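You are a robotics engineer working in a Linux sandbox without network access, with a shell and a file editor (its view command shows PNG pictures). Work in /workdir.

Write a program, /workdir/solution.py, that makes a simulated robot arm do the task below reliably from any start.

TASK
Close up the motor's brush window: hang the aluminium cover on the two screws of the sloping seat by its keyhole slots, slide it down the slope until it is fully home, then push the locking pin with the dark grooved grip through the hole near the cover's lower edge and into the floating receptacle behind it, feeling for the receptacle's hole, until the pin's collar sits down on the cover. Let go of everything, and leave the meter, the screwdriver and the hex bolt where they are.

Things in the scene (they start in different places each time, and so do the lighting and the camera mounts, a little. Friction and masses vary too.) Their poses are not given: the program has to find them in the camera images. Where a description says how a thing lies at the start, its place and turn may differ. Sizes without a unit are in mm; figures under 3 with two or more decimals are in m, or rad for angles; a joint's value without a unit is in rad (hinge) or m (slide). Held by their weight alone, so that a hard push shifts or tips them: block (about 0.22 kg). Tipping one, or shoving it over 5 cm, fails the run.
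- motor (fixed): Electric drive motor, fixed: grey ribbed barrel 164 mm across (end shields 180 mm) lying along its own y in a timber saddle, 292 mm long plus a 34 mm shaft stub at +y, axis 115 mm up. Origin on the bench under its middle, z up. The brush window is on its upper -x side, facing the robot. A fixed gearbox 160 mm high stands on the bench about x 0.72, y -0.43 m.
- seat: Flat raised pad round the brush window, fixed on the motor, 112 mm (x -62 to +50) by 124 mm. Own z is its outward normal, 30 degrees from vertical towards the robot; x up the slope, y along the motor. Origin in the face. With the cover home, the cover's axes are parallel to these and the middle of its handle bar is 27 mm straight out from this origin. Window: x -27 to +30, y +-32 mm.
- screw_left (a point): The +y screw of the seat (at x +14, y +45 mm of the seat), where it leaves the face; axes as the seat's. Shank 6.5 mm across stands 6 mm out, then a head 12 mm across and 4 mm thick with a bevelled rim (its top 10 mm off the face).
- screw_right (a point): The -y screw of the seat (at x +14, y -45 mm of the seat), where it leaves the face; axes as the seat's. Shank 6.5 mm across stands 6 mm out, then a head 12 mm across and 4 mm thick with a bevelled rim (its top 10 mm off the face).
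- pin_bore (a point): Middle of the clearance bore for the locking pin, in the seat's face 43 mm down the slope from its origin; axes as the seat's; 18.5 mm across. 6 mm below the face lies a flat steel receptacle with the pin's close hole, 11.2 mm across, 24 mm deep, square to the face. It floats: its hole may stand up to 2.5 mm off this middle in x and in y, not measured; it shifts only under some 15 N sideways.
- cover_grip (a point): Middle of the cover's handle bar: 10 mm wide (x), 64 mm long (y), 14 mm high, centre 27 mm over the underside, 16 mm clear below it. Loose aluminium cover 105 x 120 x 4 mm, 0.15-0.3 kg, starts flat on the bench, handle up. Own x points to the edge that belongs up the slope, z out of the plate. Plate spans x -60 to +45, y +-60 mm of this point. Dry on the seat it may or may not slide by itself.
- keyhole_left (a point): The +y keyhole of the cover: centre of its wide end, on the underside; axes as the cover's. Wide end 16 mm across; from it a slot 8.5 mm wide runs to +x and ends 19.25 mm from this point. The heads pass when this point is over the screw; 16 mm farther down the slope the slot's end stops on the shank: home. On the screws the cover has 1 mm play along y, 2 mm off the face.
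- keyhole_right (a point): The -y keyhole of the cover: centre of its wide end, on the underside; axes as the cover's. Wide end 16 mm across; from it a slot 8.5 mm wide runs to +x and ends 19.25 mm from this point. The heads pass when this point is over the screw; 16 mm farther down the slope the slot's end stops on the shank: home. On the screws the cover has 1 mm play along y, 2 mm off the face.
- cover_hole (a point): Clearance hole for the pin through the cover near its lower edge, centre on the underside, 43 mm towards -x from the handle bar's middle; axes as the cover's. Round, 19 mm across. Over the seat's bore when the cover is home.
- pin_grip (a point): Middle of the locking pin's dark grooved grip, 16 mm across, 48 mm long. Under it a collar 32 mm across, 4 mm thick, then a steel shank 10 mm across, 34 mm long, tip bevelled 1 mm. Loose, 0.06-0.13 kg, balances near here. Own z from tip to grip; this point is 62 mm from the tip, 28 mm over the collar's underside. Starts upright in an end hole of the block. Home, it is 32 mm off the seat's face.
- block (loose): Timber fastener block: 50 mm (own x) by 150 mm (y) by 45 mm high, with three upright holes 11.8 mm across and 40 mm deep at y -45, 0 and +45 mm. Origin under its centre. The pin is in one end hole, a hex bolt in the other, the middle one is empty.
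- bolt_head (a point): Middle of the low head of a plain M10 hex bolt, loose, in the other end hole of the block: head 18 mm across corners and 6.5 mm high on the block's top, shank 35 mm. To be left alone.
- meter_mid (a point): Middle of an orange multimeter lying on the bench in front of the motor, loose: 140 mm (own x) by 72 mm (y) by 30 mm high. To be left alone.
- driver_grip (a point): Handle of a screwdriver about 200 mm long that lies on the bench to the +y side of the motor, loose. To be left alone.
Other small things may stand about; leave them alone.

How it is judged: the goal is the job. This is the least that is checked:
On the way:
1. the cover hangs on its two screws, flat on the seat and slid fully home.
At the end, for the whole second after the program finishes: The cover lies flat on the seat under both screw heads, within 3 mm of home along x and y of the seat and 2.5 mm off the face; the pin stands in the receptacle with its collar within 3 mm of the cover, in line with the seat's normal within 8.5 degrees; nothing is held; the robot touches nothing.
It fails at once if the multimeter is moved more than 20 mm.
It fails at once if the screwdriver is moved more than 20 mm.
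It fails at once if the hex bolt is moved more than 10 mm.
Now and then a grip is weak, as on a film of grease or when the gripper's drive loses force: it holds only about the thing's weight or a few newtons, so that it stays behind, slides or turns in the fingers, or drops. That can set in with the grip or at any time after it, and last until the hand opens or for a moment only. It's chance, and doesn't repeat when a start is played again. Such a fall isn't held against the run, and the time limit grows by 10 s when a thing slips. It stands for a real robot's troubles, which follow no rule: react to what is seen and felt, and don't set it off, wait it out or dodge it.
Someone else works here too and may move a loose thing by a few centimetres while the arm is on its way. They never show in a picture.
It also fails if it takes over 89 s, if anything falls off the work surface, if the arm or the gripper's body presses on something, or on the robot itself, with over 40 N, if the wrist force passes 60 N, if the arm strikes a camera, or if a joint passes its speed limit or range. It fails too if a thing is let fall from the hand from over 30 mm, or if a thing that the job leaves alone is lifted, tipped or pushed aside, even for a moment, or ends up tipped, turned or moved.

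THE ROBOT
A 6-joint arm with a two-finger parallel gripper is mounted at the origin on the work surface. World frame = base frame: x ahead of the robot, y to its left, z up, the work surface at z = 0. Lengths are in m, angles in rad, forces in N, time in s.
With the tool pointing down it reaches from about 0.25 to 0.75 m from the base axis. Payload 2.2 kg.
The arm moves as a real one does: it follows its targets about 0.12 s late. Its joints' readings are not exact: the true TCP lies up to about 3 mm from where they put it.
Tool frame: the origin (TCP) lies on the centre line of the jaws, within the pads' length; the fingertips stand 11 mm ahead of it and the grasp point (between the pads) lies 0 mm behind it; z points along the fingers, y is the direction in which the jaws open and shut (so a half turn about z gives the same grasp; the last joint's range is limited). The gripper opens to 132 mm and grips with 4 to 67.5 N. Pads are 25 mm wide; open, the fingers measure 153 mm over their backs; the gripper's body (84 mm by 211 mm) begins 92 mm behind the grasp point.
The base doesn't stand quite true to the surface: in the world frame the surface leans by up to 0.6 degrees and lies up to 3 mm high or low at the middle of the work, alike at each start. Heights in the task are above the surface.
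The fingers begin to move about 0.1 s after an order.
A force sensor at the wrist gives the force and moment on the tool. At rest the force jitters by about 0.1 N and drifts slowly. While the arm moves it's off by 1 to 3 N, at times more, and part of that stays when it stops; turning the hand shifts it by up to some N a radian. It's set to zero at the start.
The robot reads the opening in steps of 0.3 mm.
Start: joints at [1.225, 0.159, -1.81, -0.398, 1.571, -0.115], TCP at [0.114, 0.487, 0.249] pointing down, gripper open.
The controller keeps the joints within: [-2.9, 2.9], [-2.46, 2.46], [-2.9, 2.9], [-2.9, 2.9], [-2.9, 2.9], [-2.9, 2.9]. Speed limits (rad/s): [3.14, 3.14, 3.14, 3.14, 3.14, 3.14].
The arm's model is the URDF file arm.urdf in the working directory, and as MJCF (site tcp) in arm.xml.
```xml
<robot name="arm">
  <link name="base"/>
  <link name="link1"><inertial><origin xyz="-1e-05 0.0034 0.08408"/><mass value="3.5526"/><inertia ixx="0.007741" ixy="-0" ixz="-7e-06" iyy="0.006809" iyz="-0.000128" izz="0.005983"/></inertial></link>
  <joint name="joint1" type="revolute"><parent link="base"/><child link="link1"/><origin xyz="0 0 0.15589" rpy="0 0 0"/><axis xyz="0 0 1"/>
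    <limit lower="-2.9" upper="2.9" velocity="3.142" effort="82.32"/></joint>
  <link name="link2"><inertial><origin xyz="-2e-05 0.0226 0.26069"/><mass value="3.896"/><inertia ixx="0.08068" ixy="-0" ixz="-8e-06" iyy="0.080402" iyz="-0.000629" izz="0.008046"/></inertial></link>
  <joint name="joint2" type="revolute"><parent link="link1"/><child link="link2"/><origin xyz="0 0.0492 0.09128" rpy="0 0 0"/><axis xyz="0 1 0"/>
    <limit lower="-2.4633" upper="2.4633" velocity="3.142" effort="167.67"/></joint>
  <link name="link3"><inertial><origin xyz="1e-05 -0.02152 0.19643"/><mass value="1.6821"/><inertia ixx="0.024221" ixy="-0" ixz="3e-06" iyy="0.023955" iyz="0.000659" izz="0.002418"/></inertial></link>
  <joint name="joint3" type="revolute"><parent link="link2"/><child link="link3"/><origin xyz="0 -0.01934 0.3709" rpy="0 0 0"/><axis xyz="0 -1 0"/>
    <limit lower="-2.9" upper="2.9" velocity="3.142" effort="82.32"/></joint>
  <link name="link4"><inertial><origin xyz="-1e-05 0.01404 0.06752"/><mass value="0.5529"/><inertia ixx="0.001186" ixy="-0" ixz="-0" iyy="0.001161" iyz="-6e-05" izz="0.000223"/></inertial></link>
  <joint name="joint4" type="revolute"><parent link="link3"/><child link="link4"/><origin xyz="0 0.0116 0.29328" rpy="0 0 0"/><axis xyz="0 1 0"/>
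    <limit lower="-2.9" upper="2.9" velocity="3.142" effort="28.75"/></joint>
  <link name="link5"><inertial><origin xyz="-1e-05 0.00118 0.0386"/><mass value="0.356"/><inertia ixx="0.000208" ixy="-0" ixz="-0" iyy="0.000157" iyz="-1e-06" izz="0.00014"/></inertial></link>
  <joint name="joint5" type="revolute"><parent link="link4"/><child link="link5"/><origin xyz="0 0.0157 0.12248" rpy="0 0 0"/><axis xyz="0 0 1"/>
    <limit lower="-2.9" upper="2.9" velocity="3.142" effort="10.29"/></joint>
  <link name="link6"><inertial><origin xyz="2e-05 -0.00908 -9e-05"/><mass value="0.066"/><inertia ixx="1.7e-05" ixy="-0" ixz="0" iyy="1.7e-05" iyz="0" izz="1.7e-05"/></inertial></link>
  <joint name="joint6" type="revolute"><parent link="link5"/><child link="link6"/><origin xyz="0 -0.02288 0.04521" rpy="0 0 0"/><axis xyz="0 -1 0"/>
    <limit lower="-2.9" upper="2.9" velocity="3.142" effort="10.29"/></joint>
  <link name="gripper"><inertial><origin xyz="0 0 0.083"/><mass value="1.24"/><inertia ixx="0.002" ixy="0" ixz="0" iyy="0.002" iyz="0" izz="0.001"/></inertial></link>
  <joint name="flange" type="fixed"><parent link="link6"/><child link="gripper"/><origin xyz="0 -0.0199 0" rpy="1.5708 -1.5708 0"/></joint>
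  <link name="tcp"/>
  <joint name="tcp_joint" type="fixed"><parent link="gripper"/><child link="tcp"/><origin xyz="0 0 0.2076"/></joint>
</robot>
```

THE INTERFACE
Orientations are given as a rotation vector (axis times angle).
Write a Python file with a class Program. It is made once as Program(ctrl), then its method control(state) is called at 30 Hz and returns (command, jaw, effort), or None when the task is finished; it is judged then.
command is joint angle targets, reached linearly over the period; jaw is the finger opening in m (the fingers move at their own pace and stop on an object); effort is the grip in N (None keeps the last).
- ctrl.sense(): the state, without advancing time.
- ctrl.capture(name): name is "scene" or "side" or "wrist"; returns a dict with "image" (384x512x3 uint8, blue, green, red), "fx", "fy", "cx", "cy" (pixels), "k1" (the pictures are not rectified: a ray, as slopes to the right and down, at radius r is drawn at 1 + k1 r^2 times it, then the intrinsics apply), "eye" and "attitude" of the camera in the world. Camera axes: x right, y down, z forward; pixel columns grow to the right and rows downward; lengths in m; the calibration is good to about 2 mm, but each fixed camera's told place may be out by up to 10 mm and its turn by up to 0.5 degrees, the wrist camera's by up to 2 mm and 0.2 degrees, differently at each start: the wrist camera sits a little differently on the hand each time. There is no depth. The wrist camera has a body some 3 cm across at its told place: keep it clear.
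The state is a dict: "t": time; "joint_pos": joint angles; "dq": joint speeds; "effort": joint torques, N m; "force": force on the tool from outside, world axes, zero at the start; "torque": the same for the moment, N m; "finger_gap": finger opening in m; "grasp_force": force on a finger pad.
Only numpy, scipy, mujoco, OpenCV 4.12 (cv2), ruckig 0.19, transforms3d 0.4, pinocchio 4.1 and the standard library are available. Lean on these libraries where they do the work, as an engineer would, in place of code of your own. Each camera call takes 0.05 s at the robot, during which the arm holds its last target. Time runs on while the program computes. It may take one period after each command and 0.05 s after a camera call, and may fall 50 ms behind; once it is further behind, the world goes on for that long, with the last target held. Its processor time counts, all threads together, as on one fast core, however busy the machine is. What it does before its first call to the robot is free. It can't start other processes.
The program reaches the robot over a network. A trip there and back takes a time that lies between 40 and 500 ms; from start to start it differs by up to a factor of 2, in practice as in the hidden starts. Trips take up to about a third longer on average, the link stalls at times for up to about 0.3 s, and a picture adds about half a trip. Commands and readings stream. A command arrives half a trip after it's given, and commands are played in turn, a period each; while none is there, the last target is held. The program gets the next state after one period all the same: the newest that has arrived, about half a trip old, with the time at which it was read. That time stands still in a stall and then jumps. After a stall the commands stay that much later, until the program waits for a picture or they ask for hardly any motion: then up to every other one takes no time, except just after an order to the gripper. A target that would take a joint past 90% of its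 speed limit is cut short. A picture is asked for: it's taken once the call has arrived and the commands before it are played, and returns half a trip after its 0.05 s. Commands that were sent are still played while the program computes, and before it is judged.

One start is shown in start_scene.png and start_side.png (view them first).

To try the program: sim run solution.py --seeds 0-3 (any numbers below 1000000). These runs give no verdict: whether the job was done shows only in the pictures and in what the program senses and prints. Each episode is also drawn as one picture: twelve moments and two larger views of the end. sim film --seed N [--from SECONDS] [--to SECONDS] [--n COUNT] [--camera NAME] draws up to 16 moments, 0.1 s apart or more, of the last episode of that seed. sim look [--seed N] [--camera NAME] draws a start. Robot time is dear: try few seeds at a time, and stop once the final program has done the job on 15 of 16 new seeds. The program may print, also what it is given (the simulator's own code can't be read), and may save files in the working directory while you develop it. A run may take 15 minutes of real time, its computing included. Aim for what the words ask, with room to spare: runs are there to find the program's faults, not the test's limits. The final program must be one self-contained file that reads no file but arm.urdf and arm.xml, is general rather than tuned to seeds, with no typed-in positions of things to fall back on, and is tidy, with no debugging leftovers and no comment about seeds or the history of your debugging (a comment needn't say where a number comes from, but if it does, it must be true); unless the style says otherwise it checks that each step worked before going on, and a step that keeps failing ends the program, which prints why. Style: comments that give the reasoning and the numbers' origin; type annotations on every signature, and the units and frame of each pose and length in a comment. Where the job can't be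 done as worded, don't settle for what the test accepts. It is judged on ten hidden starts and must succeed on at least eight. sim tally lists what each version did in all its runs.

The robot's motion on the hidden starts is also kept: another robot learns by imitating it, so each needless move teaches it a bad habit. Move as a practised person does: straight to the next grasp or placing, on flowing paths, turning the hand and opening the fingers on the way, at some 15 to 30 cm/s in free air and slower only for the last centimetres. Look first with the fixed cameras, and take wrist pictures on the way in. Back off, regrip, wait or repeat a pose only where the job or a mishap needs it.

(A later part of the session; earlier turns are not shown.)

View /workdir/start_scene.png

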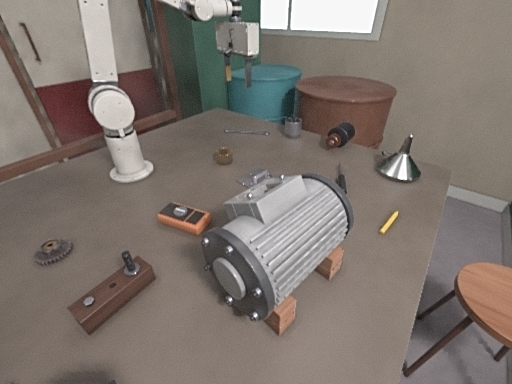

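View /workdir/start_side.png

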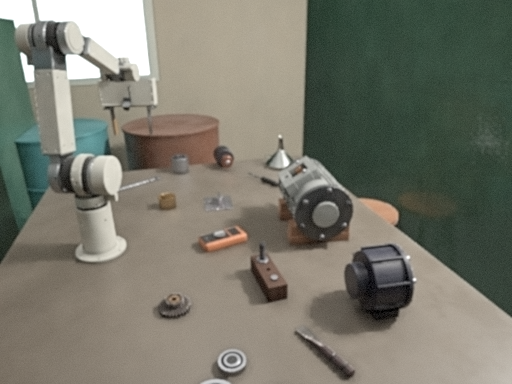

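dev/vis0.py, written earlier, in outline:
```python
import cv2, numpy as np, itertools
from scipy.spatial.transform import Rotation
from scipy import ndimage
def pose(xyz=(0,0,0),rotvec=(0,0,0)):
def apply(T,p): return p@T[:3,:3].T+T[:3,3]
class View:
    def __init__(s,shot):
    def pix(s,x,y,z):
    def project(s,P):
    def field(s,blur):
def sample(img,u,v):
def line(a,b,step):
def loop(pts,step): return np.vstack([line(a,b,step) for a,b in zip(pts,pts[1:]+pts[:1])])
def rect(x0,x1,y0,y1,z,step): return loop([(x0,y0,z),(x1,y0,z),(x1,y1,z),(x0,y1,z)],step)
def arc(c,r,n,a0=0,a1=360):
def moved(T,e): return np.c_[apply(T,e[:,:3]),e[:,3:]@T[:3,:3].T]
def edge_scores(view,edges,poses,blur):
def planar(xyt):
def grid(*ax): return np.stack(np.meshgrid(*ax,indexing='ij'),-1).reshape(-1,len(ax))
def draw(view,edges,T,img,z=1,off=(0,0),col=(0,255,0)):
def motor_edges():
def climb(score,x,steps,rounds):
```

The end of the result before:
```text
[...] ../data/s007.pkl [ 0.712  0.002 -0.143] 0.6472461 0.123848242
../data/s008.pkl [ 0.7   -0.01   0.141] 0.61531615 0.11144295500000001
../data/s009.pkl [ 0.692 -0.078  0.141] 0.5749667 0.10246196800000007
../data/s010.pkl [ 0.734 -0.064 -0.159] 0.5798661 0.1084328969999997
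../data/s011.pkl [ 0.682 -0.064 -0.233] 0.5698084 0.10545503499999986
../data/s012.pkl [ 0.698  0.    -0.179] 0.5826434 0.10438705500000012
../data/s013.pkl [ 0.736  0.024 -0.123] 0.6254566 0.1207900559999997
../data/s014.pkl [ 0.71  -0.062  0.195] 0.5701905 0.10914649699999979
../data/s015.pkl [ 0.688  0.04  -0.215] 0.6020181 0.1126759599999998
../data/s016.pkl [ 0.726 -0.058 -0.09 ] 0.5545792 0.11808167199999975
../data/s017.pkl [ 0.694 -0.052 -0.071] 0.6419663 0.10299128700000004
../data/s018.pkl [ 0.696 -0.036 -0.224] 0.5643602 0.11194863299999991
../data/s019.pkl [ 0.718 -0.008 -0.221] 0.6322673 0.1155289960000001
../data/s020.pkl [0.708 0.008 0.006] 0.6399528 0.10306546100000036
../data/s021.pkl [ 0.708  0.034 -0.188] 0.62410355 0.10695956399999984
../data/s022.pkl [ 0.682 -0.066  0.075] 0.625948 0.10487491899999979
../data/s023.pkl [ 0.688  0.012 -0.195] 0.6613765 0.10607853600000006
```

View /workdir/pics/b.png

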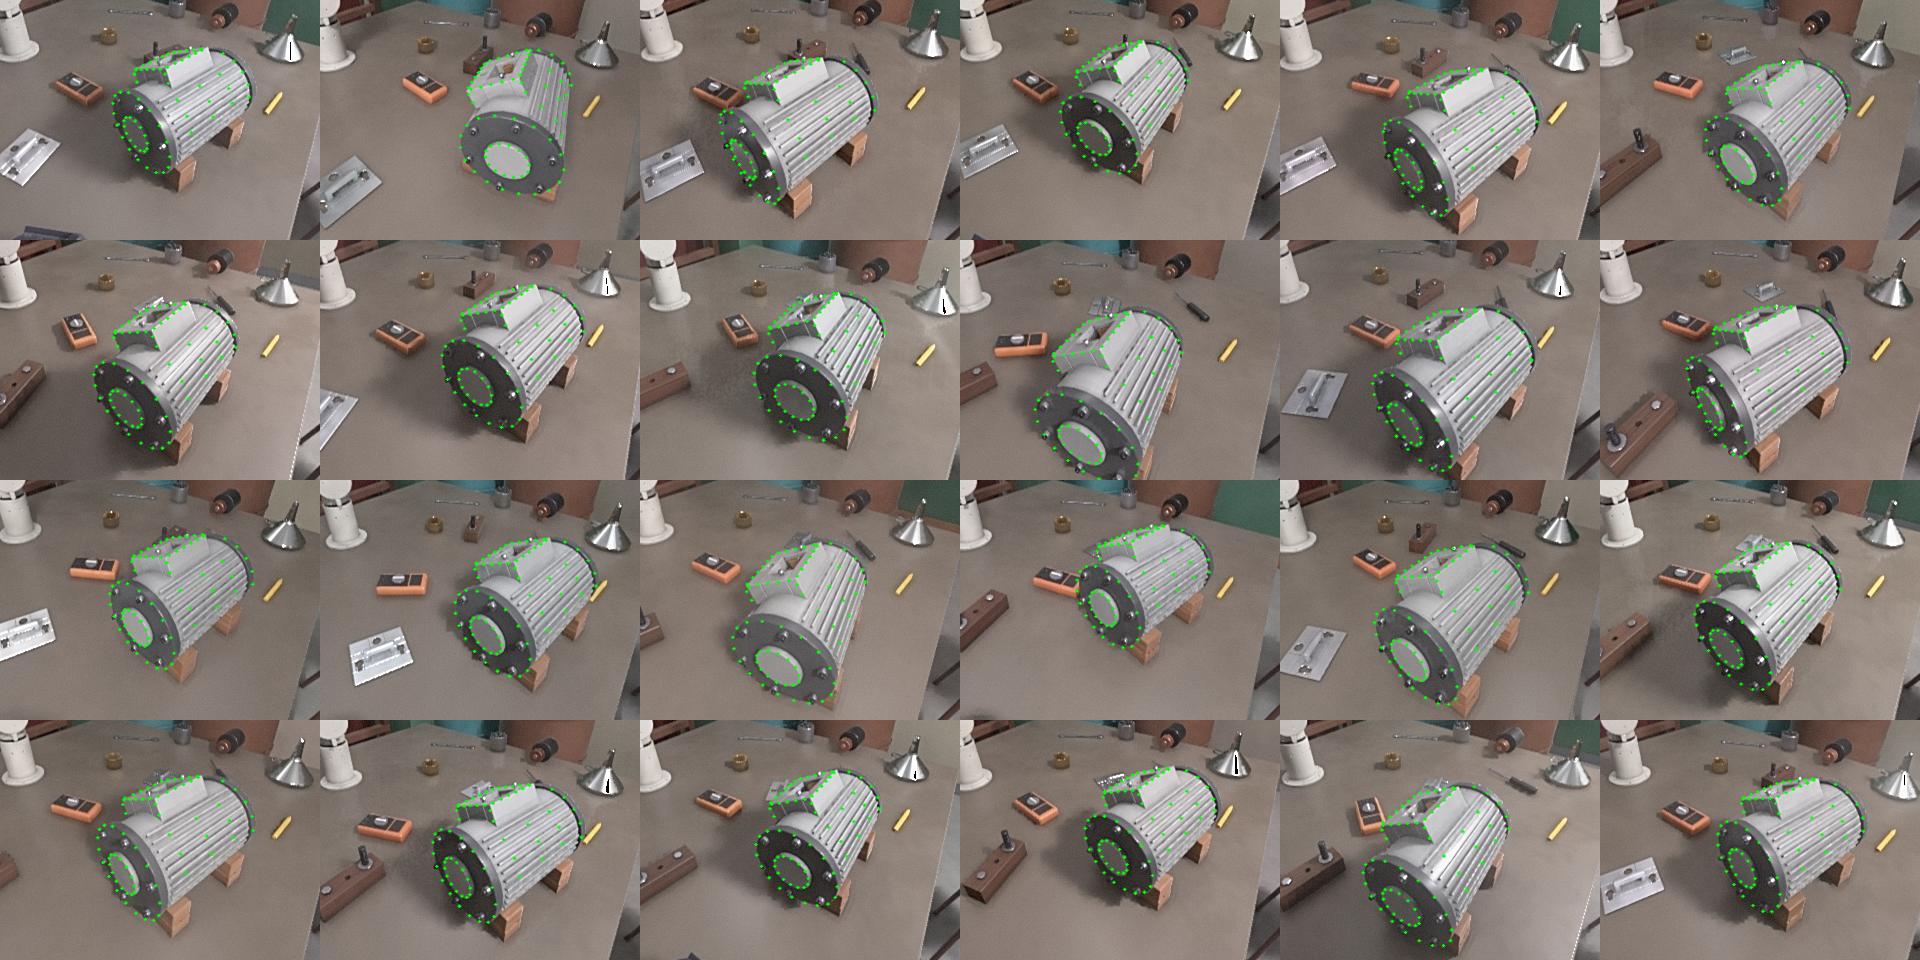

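```bash
cd /workdir/dev; cat > vis1.py <<'E'
from vis0 import *
import pickle,glob,time
def box(x0,x1,y0,y1,z0,z1): return grid([x0,x1],[y0,y1],[z0,z1])*MM
def motor_hull():
    ring=arc((0,0,0),92,16)[:,:3]
    return np.vstack([apply(pose((0,y,.115),(np.pi/2,0,0)),ring) for y in(-.146,.146)]+[apply(SEAT,box(-62,50,-62,62,0,0)),box(-85,85,-115,115,0,55)])
STEP=.005
X,Y=np.meshgrid(np.arange(.15,.8,STEP),np.arange(-.55,.55,STEP))
def plan(v,z,motor):
    uv=v.project(np.dstack([X,Y,0*X+z]))
    free=np.ones(v.grey.shape,np.float32)
    cv2.fillConvexPoly(free,cv2.convexHull(v.project(apply(motor,motor_hull())).astype(np.int32)),0)
    free=cv2.erode(free,np.ones((7,7)))
    im=np.log(cv2.GaussianBlur(v.image.astype(np.float32),(0,0),1)+4)
    o=sample(im,uv[...,0],uv[...,1]);m=sample(free,uv[...,0],uv[...,1])>.99
    c=np.dstack([o[...,1],o[...,0]+o[...,1]-2*o[...,2],o[...,2]-o[...,1]])
    return c-np.median(c[m],0),m
if __name__=='__main__':
  o=[]
  for f in sorted(glob.glob('../data/s*.pkl')):
    D=pickle.load(open(f,'rb'));v=View(D['scene']);w=View(D['side']);x,s=find_motor(v);M=planar(x)[0]
    for vv in (v,w):
        c,m=plan(vv,.004,M); o.append(np.clip(128+c[...,1]*400,0,255).astype(np.uint8)[::-1]*m[::-1])
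  cv2.imwrite('../pics/b.png',np.vstack([np.hstack(o[i:i+12]) for i in (0,12,24,36)]))
E
OPENBLAS_NUM_THREADS=1 python3 vis1.py
```

View /workdir/pics/b.png

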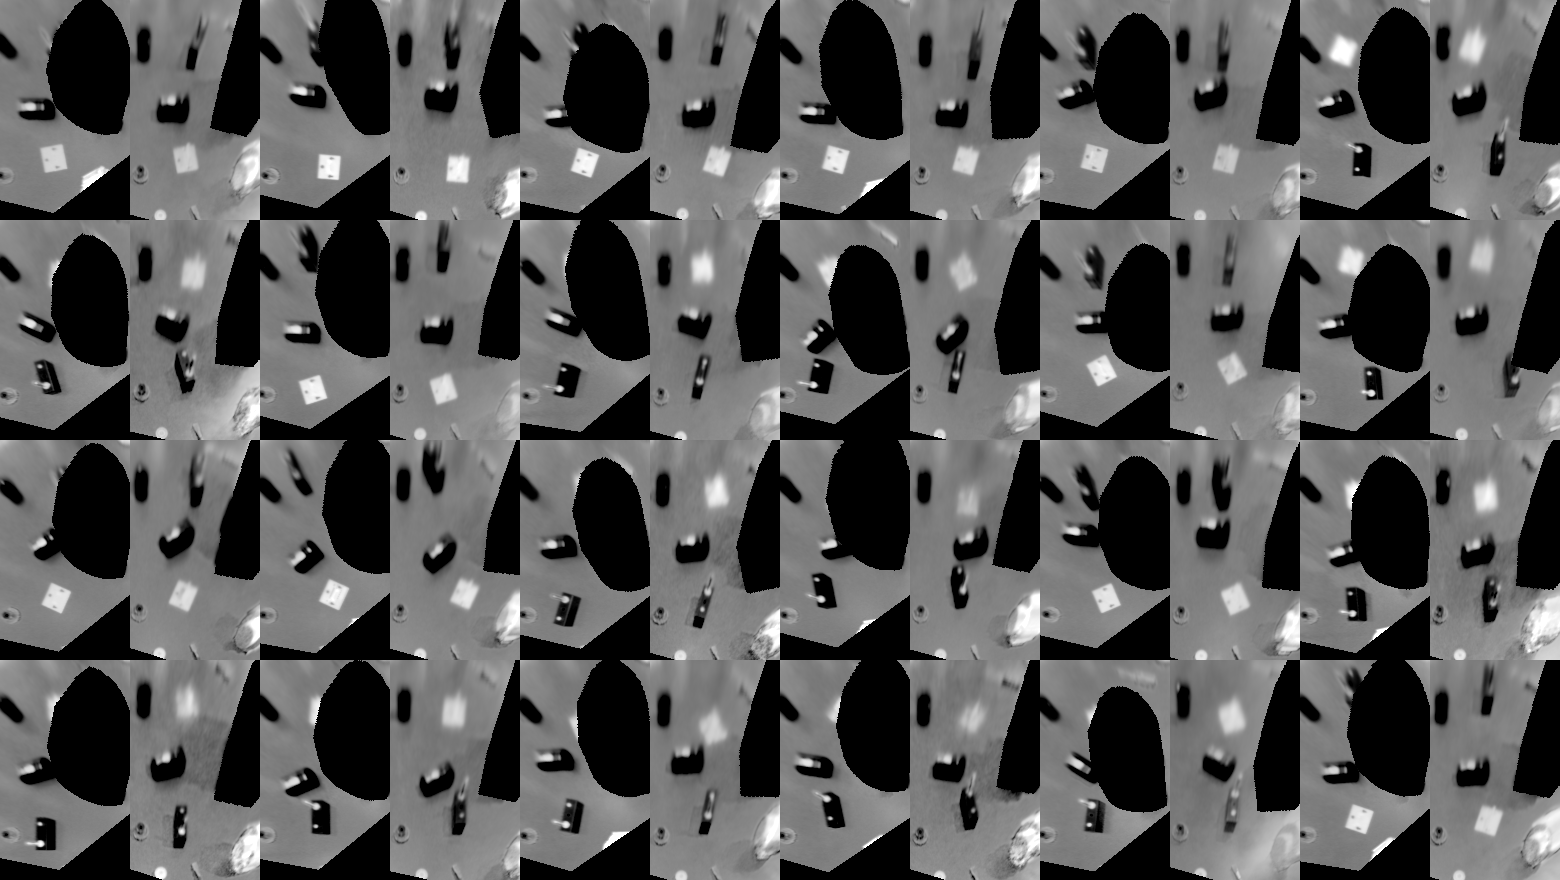

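```bash
cd /workdir/dev; cat > vis2.py <<'E'
from vis1 import *
def tints(v):
    im=np.log(cv2.GaussianBlur(v.image.astype(np.float32),(0,0),.8)+4)
    uv=v.project(np.dstack([X,Y,0*X])[::4,::4]); b=sample(im,uv[...,0],uv[...,1]).reshape(-1,3); b=b[b[:,0]>0]
    M=np.float32([[0,1,0],[0,-1,1],[-1,1,0]])
    return im@M.T-np.median(b@M.T,0).astype(np.float32)
def vals(v,img,P,poses):
    C=(np.linalg.inv(v.pose)@poses).astype(np.float32);P=P.astype(np.float32)
    return sample(img,*v.pix(*[C[:,i,:3]@P.T+C[:,i,3:] for i in range(3)]))
def free_mask(v,motor):
    free=np.ones(v.grey.shape,np.float32)
    for P in (apply(motor,motor_hull()),box(640,800,-510,-350,0,160)):
        cv2.fillConvexPoly(free,cv2.convexHull(v.project(P).astype(np.int32)),0)
    return free
if __name__=='__main__':
  o=[]
  for f in sorted(glob.glob('../data/s*.pkl')):
    D=pickle.load(open(f,'rb'));v=View(D['scene']);w=View(D['side']);x,s=find_motor(v);M=planar(x)[0]
    t=tints(w)
    im=np.clip(128+np.dstack([t[...,0]*100,t[...,2]*300,t[...,1]*300]),0,255).astype(np.uint8)
    o.append(cv2.resize(im[160:320,160:320],None,fx=2,fy=2))
  cv2.imwrite('../pics/b.png',np.vstack([np.hstack(o[i:i+6]) for i in (0,6,12,18)]))
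E
OPENBLAS_NUM_THREADS=1 python3 vis2.py
```

View /workdir/pics/b.png

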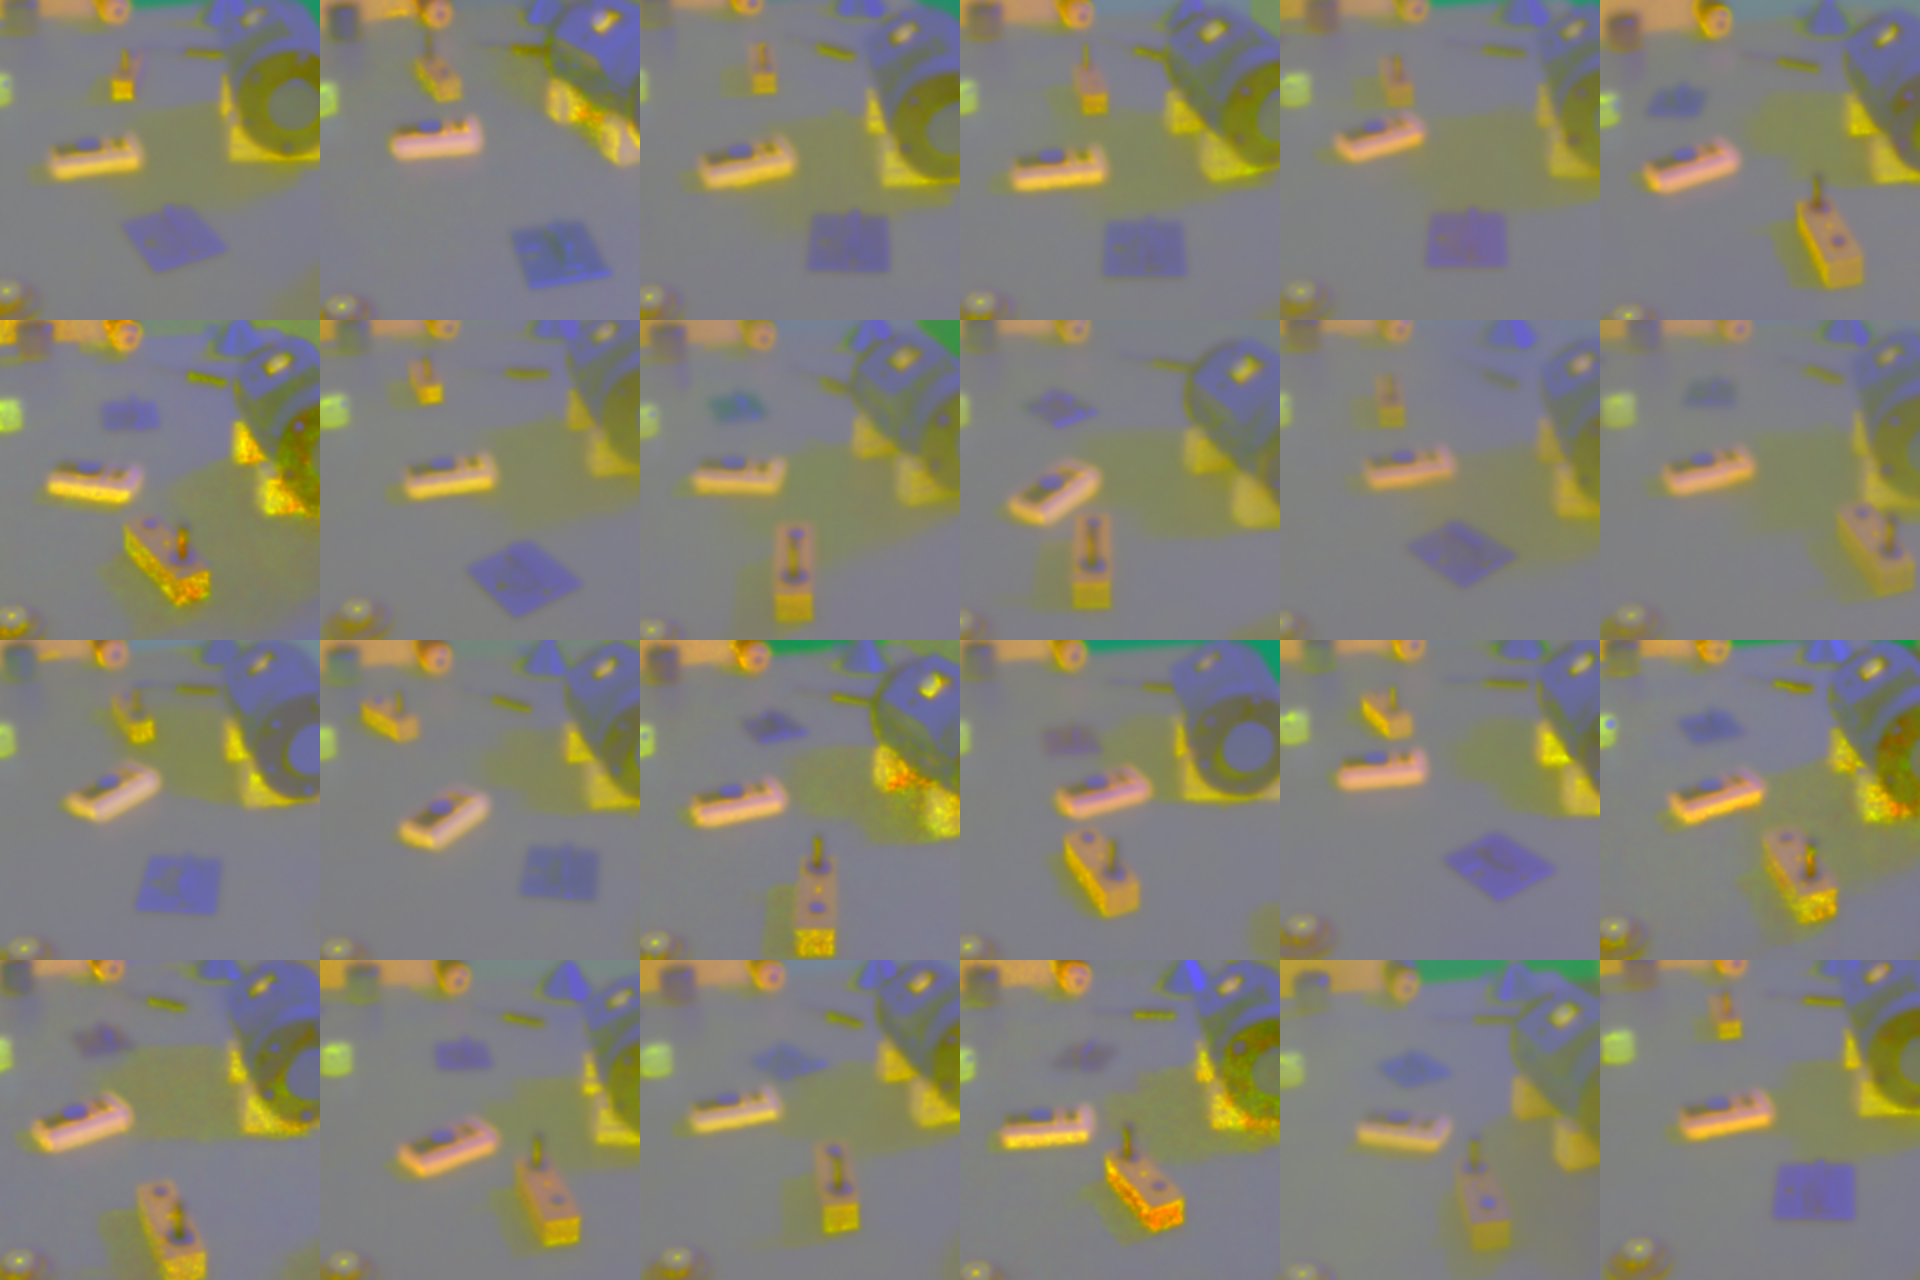

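```bash
cd /workdir/dev; cat > vis3.py <<'E'
from vis2 import *
def search(score,g,steps,keep=20):
    s=np.concatenate([score(planar(c)) for c in np.array_split(g,1+len(g)//1000)])
    x=g[np.argsort(-s)[:keep]]
    x,s=climb(lambda c:score(planar(c)),x,np.array(steps),3)
    x,s=climb(lambda c:score(planar(c)),x,np.array(steps)/2,2)
    return x[s.argmax()],s.max()
def bench(step,yaws):
    g=grid(np.arange(.1,.75,step),np.arange(-.6,.6,step),np.radians(yaws));r=np.hypot(g[:,0],g[:,1]);return g[(r>.28)&(r<.78)]
def find_cover(v,M):
    t=tints(v);fr=free_mask(v,M)
    blue=np.clip(-(2*t[...,1]+t[...,2])/.2,-.15,1)*fr
    ins=grid([-50,-28,-7,14,35],[-48,-24,0,24,48],[4])*MM;out=rect(-74,59,-76,76,0,24)[:,:3]
    return search(lambda P:vals(v,blue,ins,P).mean(1)-vals(v,blue,out,P).mean(1),bench(.02,[-30,0,30]),[.006,.006,.12])
def block_edges():
    return np.vstack([rect(-25,25,-75,75,45,18)])
def find_pin(v,M):
    t=tints(v);fr=free_mask(v,M)
    wood=np.clip(t[...,1]/.15,0,1)*np.clip(-(t[...,0]+t[...,1])/.15,0,1)*fr
    ins=grid([-17,0,17],[-68,-22,22,68],[8,40])*MM
    out=np.vstack([rect(-45,45,-150,150,22,30)[:,:3]])
    x,s=search(lambda P:vals(v,wood,ins,P).mean(1)-vals(v,wood,out,P).mean(1)+.5*edge_scores(v,block_edges(),P,1.5),bench(.02,np.arange(-90,90,22.5)),[.005,.007,.1])
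    # pin end
    best=[]
    for end in(-45,45):
        c=apply(planar(x)[0],grid([-6,-3,0,3,6],[end],[0])*MM)
        ray=c[2]-v.pose[:3,3];side=np.array([-ray[1],ray[0],0]);side/=np.linalg.norm(side)
        P=planar(np.c_[c[:,:2],np.zeros(5)]);ax=grid([0],[0],[62,70,78,86,94])*MM
        g=t[...,0]+t[...,1]
        best.append((np.minimum(vals(v,g,ax+side*.017,P),vals(v,g,ax-side*.017,P))-vals(v,g,ax,P)).mean(1).max())
    return x,s,best
if __name__=='__main__':
  o=[];cv2.setNumThreads(1)
  for f in sorted(glob.glob('../data/s*.pkl')):
    D=pickle.load(open(f,'rb'));v=View(D['scene']);w=View(D['side']);x,s=find_motor(v);M=planar(x)[0]
    t=time.process_time();c,sc=find_cover(w,M);t1=time.process_time();b,sb,e=find_pin(w,M);print(f[-7:-4],c.round(3),round(sc,2),b.round(3),round(sb,2),np.round(e,2),round(t1-t,2),round(time.process_time()-t1,2))
    im=cv2.resize(w.image[160:320,160:320],None,fx=2,fy=2)
    draw(w,rect(-60,45,-60,60,4,20),planar(c)[0],im,2,(160,160));draw(w,block_edges(),planar(b)[0],im,2,(160,160));draw(w,line((0,[-45,45][np.argmax(e)],50),(0,[-45,45][np.argmax(e)],97),15),planar(b)[0],im,2,(160,160),(0,0,255))
    o.append(im)
  cv2.imwrite('../pics/b.png',np.vstack([np.hstack(o[i:i+6]) for i in (0,6,12,18)]))
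E
OPENBLAS_NUM_THREADS=1 python3 vis3.py
```

View /workdir/pics/b.png

```text
000 [ 0.432 -0.243  0.164] 0.83 [ 0.455  0.223 -0.243] 0.76 [0.41 0.5 ] 0.04 0.13
001 [ 0.497 -0.294 -0.104] 0.9 [0.45  0.271 0.1  ] 0.92 [-0.14  0.49] 0.04 0.14
002 [ 0.491 -0.258 -0.344] 0.95 [ 0.483  0.296 -0.15 ] 0.76 [0.53 0.07] 0.05 0.15
003 [ 0.434 -0.257 -0.344] 0.93 [ 0.455  0.172 -0.15 ] 0.76 [0.02 0.53] 0.04 0.13
004 [ 0.437 -0.245 -0.3  ] 0.73 [0.408 0.26  0.   ] 0.74 [0.47 0.03] 0.05 0.13
005 [ 0.368  0.306 -0.36 ] 0.74 [ 0.473 -0.254 -0.007] 1.01 [0.   0.76] 0.04 0.14
006 [ 0.471  0.277 -0.12 ] 0.74 [ 0.413 -0.242  0.3  ] 0.81 [ 1.26 -0.05] 0.05 0.14
007 [ 0.423 -0.291  0.344] 0.92 [0.405 0.356 0.   ] 0.94 [0.58 0.  ] 0.05 0.14
008 [0.418 0.306 0.044] 0.8 [ 0.395 -0.263 -0.25 ] 0.77 [0.6  0.01] 0.05 0.16
009 [0.421 0.283 0.404] 0.58 [ 0.375 -0.236 -0.2  ] 0.86 [ 0.52 -0.01] 0.06 0.16
010 [ 0.463 -0.191  0.48 ] 0.82 [ 0.438  0.293 -0.1  ] 0.63 [0.27 0.02] 0.05 0.14
011 [ 0.415  0.361 -0.224] 0.65 [ 0.54  -0.257  0.05 ] 0.72 [ 0.47 -0.02] 0.06 0.18
012 [ 0.422 -0.232 -0.42 ] 0.88 [0.205 0.271 0.093] 0.68 [ 0.01 -0.01] 0.05 0.17
013 [ 0.529 -0.223 -0.464] 0.91 [0.355 0.35  0.35 ] 0.84 [ 0.57 -0.01] 0.05 0.16
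014 [0.489 0.28  0.12 ] 0.71 [ 0.392 -0.363 -0.293] 0.79 [-0.09  0.27] 0.06 0.17
015 [ 0.443  0.234 -0.06 ] 0.48 [ 0.388 -0.216  0.193] 1.0 [0.59 0.  ] 0.07 0.19
016 [ 0.481 -0.24   0.404] 0.85 [0.4   0.261 0.193] 0.92 [ 0.68 -0.01] 0.06 0.17
017 [0.434 0.266 0.06 ] 0.76 [ 0.445 -0.29   0.05 ] 0.76 [ 1.23 -0.03] 0.06 0.16
018 [0.442 0.329 0.   ] 0.64 [ 0.388 -0.309 -0.05 ] 0.98 [0.82 0.01] 0.05 0.14
019 [ 0.475  0.285 -0.12 ] 0.77 [ 0.48  -0.257 -0.05 ] 0.81 [-0.02  0.81] 0.05 0.18
020 [0.468 0.205 0.344] 0.68 [ 0.428 -0.25  -0.193] 0.73 [ 0.74 -0.01] 0.05 0.14
021 [ 0.464  0.252 -0.524] 0.52 [ 0.433 -0.228  0.2  ] 0.98 [-0.06  0.92] 0.06 0.18
022 [0.465 0.261 0.24 ] 0.72 [ 0.363 -0.047  0.635] 0.55 [-0.12  0.01] 0.07 0.18
023 [ 0.449 -0.254 -0.36 ] 0.91 [0.428 0.344 0.   ] 0.84 [0.5  0.05] 0.06 0.18
```

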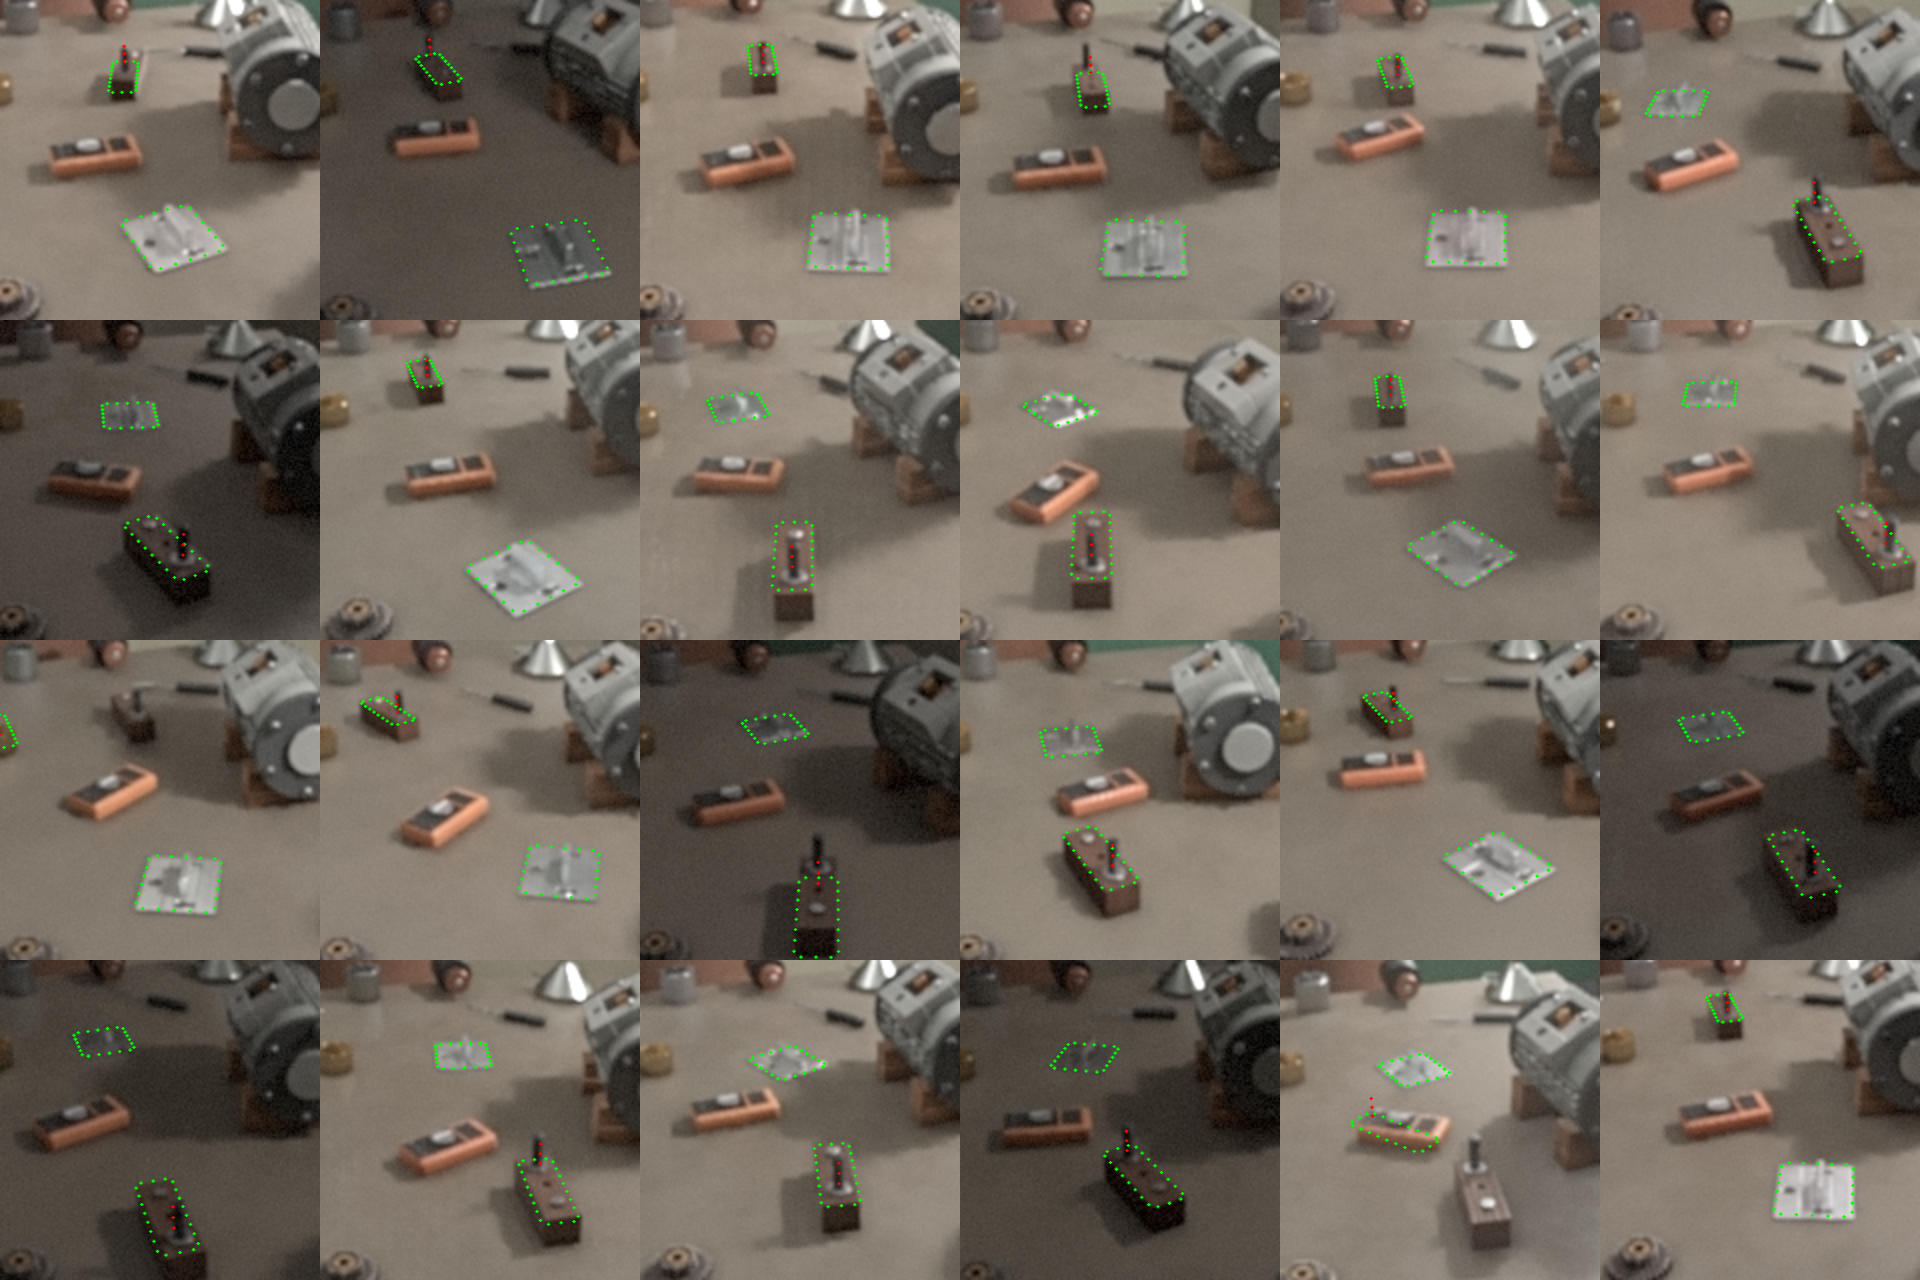

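```bash
cd /workdir/dev; cat > vis4.py <<'E'
from vis3 import *
def block_edges():
    return np.vstack([rect(-25,25,-75,75,45,18),rect(-25,25,-75,75,0,25),line((-25,-75,0),(-25,-75,45),22),line((25,-75,0),(25,-75,45),22),line((-25,75,0),(-25,75,45),22),line((25,75,0),(25,75,45),22)])
def find_pin(v,M):
    t=tints(v);fr=free_mask(v,M)
    wood=np.clip((t[...,1]-.5*np.maximum(t[...,2],0))/.08,0,1)*np.clip(-t[...,0]/.2,0,1)*np.clip((.75-t[...,1])/.2,0,1)*fr
    ridge=np.clip(cv2.morphologyEx(t[...,0]+t[...,1],cv2.MORPH_BLACKHAT,np.ones((1,13)))/.5,0,1)*fr
    ins=grid([-17,0,17],[-68,-22,22,68],[8,40])*MM
    out=np.vstack([rect(-45,45,-150,150,22,30)[:,:3]]); ax=grid([0],[45],[58,66,74,82,90])*MM
    be=block_edges()
    body=lambda P:vals(v,wood,ins,P).mean(1)-vals(v,wood,out,P).mean(1)
    g=bench(.015,np.arange(-90,90,22.5));s=body(planar(g));g=g[np.argsort(-s)[:400]]
    g=np.vstack([g,g+[0,0,np.pi]])
    return search(lambda P:body(P)+edge_scores(v,be,P,1.2)+.6*vals(v,ridge,ax,P).mean(1),g,[.004,.007,.08],40)
if __name__=='__main__':
  o=[];cv2.setNumThreads(1)
  for f in sorted(glob.glob('../data/s*.pkl')):
    D=pickle.load(open(f,'rb'));v=View(D['scene']);w=View(D['side']);x,s=find_motor(v);M=planar(x)[0]
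    t1=time.process_time();b,sb=find_pin(w,M);b2,sb2=find_pin(v,M);print(f[-7:-4],b.round(3),round(sb,2),b2.round(3),round(sb2,2),round(time.process_time()-t1,2))
    im=cv2.resize(w.image[160:320,160:320],None,fx=2,fy=2)
    if sb2>sb:b=b2
    draw(w,block_edges()[:22],planar(b)[0],im,2,(160,160));draw(w,line((0,45,50),(0,45,97),15),planar(b)[0],im,2,(160,160),(0,0,255))
    o.append(im)
  cv2.imwrite('../pics/b.png',np.vstack([np.hstack(o[i:i+6]) for i in (0,6,12,18)]))
E
OPENBLAS_NUM_THREADS=1 python3 vis4.py
```

View /workdir/pics/b.png

```text
000 [0.474 0.279 2.789] 1.76 [ 0.361 -0.037 -1.571] 1.2 0.54
001 [0.45  0.277 0.113] 1.78 [0.449 0.299 0.12 ] 1.77 0.51
002 [0.484 0.301 2.982] 1.82 [0.465 0.297 3.029] 1.39 0.5
003 [ 0.461  0.223 -0.08 ] 1.83 [ 0.376 -0.059 -1.611] 1.23 0.39
004 [0.407 0.264 3.142] 1.8 [0.399 0.278 3.102] 1.44 0.35
005 [ 0.475 -0.251  0.   ] 1.96 [ 0.474 -0.265 -0.04 ] 1.81 0.31
006 [ 0.413 -0.237  3.422] 1.74 [ 0.411 -0.248  3.454] 1.8 0.32
007 [0.406 0.359 3.142] 1.95 [0.415 0.354 3.142] 1.57 0.31
008 [ 0.395 -0.269  2.902] 1.87 [ 0.41  -0.262  2.869] 1.75 0.3
009 [ 0.374 -0.24   2.942] 1.86 [ 0.379 -0.244  2.949] 1.81 0.29
010 [0.438 0.298 3.022] 1.58 [0.439 0.275 3.029] 1.55 0.29
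011 [ 0.542 -0.261  3.222] 1.83 [ 0.53  -0.281  3.214] 1.59 0.29
012 [0.47  0.299 3.182] 1.58 [ 0.437 -0.033 -0.905] 1.04 0.28
013 [0.357 0.351 3.534] 1.61 [0.364 0.335 3.614] 1.71 0.28
014 [ 0.407 -0.312 -0.28 ] 1.94 [ 0.404 -0.307 -0.273] 1.84 0.24
015 [ 0.388 -0.214  3.302] 1.87 [ 0.393 -0.22   3.334] 1.9 0.28
016 [0.4   0.268 3.334] 1.74 [0.408 0.277 3.414] 1.76 0.25
017 [ 0.441 -0.281  3.222] 1.7 [ 0.454 -0.285  3.254] 1.64 0.26
018 [ 0.389 -0.313  3.142] 1.94 [ 0.403 -0.323  3.022] 1.58 0.25
019 [ 0.48  -0.247  0.04 ] 1.7 [ 0.473 -0.251  0.04 ] 1.74 0.19
020 [ 0.429 -0.245  2.942] 1.76 [ 0.43  -0.247  3.022] 1.78 0.25
021 [ 0.433 -0.224  0.193] 1.83 [ 0.434 -0.217  0.16 ] 1.79 0.26
022 [ 0.447 -0.241 -0.12 ] 1.44 [ 0.443 -0.241 -0.12 ] 1.85 0.3
023 [0.428 0.345 3.102] 1.84 [0.436 0.361 3.102] 1.48 0.29
```

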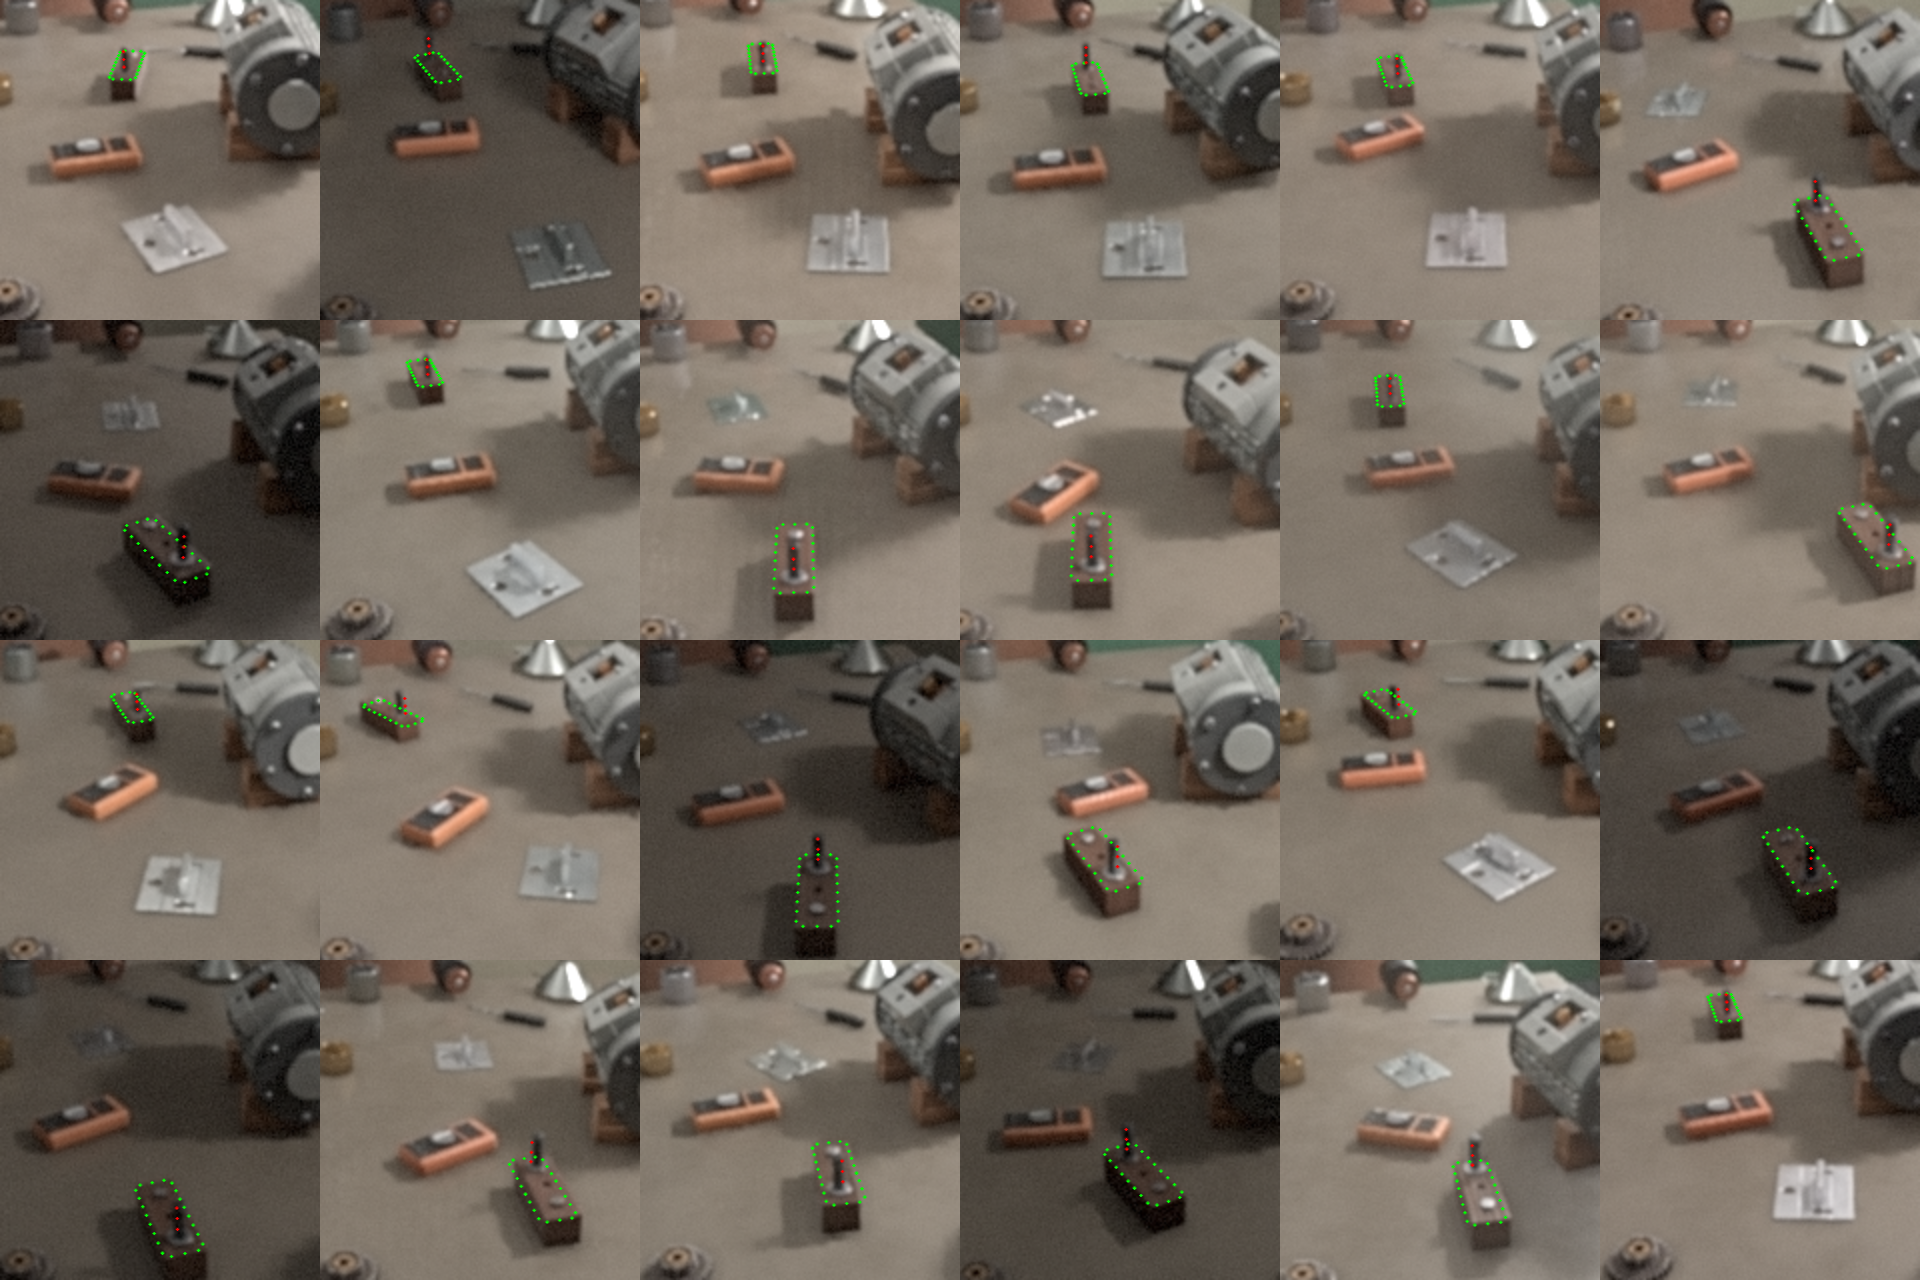

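```bash
cd /workdir/dev; cat > survey.py <<'E'
import sys,pickle,time; sys.path.insert(0,'/workdir/dev')
from vis4 import *
import mujoco
m=mujoco.MjModel.from_xml_path('/workdir/arm.xml'); d=mujoco.MjData(m)
def fk(q):
    d.qpos[:]=q; mujoco.mj_kinematics(m,d); T=np.eye(4); T[:3,:3]=d.site_xmat[0].reshape(3,3); T[:3,3]=d.site_xpos[0]; return T
def ik(T,q):
    q=q.copy();J=np.zeros((6,6))
    for _ in range(100):
        C=fk(q);e=np.r_[T[:3,3]-C[:3,3],Rotation.from_matrix(T[:3,:3]@C[:3,:3].T).as_rotvec()]
        if np.abs(e).max()<1e-6:break
        mujoco.mj_comPos(m,d);mujoco.mj_jacSite(m,d,J[:3],J[3:],0)
        s=np.linalg.solve(J.T@J+1e-5*np.eye(6),J.T@e);q+=s*min(1,.3/np.abs(s).max())
    q[5]=(q[5]+np.pi)%(2*np.pi)-np.pi
    return q
def hand(side):
    T=np.eye(4);T[:3,:3]=np.array([[0,side,0],[side,0,0],[0,0,-1]]).T;return T
class Program:
    def __init__(s,c): s.c=c;s.g=s.run();s.log=[];s.pics=[];s.jaw=.06
    def control(s,st):
        s.st=st;r=next(s.g,None);s.log.append((st,r))
        if r is None: pickle.dump(dict(log=s.log,pics=s.pics,info=s.info),open('/workdir/data/v%d.pkl'%(time.time()*1000),'wb'))
        return r
    def go(s,T):
        q1=ik(T,s.q);q0=s.q;D=max(.6,np.linalg.norm(fk(q0)[:3,3]-T[:3,3])/.22,np.abs(q1-q0).max()/1.2);n=int(D*30)
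        for i in range(1,n+1):
            u=i/n;s.q=q0+(q1-q0)*(3*u*u-2*u**3);yield s.q,s.jaw,30
    def pic(s,name,cam='wrist'): s.pics.append((name,s.c.capture(cam),len(s.log)))
    def run(s):
        s.q=s.st['joint_pos'].copy();s.pic('start')
        s.pic('scene','scene');s.pic('side','side');v=View(s.pics[1][1]);w=View(s.pics[2][1])
        M=planar(find_motor(v)[0])[0];C=planar(find_cover(w,M)[0])[0];B=planar(max(find_pin(w,M),find_pin(v,M),key=lambda a:a[1])[0])[0];S=M@SEAT
        s.info=dict(M=M,C=C,B=B,S=S);side=1 if C[1,3]<0 else -1;H=hand(side)
        if side>0: yield from s.go(pose((.45,0,.36))@H)
        yield from s.go(C@pose((0,0,.25))@H)
        yield from s.go(C@pose((0,0,.13))@H);s.pic('cover_hi')
        for _ in range(12): yield s.q,s.jaw,30
        s.pic('cover_hi2')
        yield from s.go(C@pose((0,0,.07))@H);s.pic('cover_lo')
        yield from s.go(C@pose((0,0,.3))@H);s.jaw=.01
        yield from s.go(S@pose((0,-side*.11,.11))@H);s.pic('seat_far')
        yield from s.go(S@pose((.016,0,.06))@H);s.pic('seat_near');s.jaw=.06
        yield from s.go(S@pose((-.043,0,.12))@H);s.pic('seat_up')
        P=pose(apply(B,np.array([0,.045,0])))
        yield from s.go(P@pose((0,0,.32))@H)
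        yield from s.go(P@pose((0,0,.18))@H);s.pic('pin_hi')
        yield from s.go(P@pose((0,0,.125))@H);s.pic('pin_lo')
E
cd ..; sim run dev/survey.py --seeds 0,1,8 || sim run dev/survey.py --seeds 7-9; ls data/v*
```

```text
seed 0: ran (14.04 s, 0.09 s of it while the program computed)
  peaks (forces smoothed over 0.04 s; joint_speed as a share of its limit): {'wrist_N': 2.26, 'joint_speed': 0.56}
seed 1: ran (15.44 s, 0.1 s of it while the program computed)
  peaks (forces smoothed over 0.04 s; joint_speed as a share of its limit): {'wrist_N': 2.33, 'joint_speed': 0.36}
seed 8: ran (13.07 s, 0.09 s of it while the program computed)
  peaks (forces smoothed over 0.04 s; joint_speed as a share of its limit): {'wrist_N': 2.81, 'joint_speed': 0.57}; upsets: ['cover was moved 16 mm at 2.9 s']
seed 0 drawn, picture: /workdir/pics/film_27_0.png
seed 1 drawn, picture: /workdir/pics/film_27_1.png
seed 8 drawn, picture: /workdir/pics/film_27_8.png
3 run
data/v1799223021423.pkl
data/v1799223023684.pkl
data/v1799223024191.pkl
```

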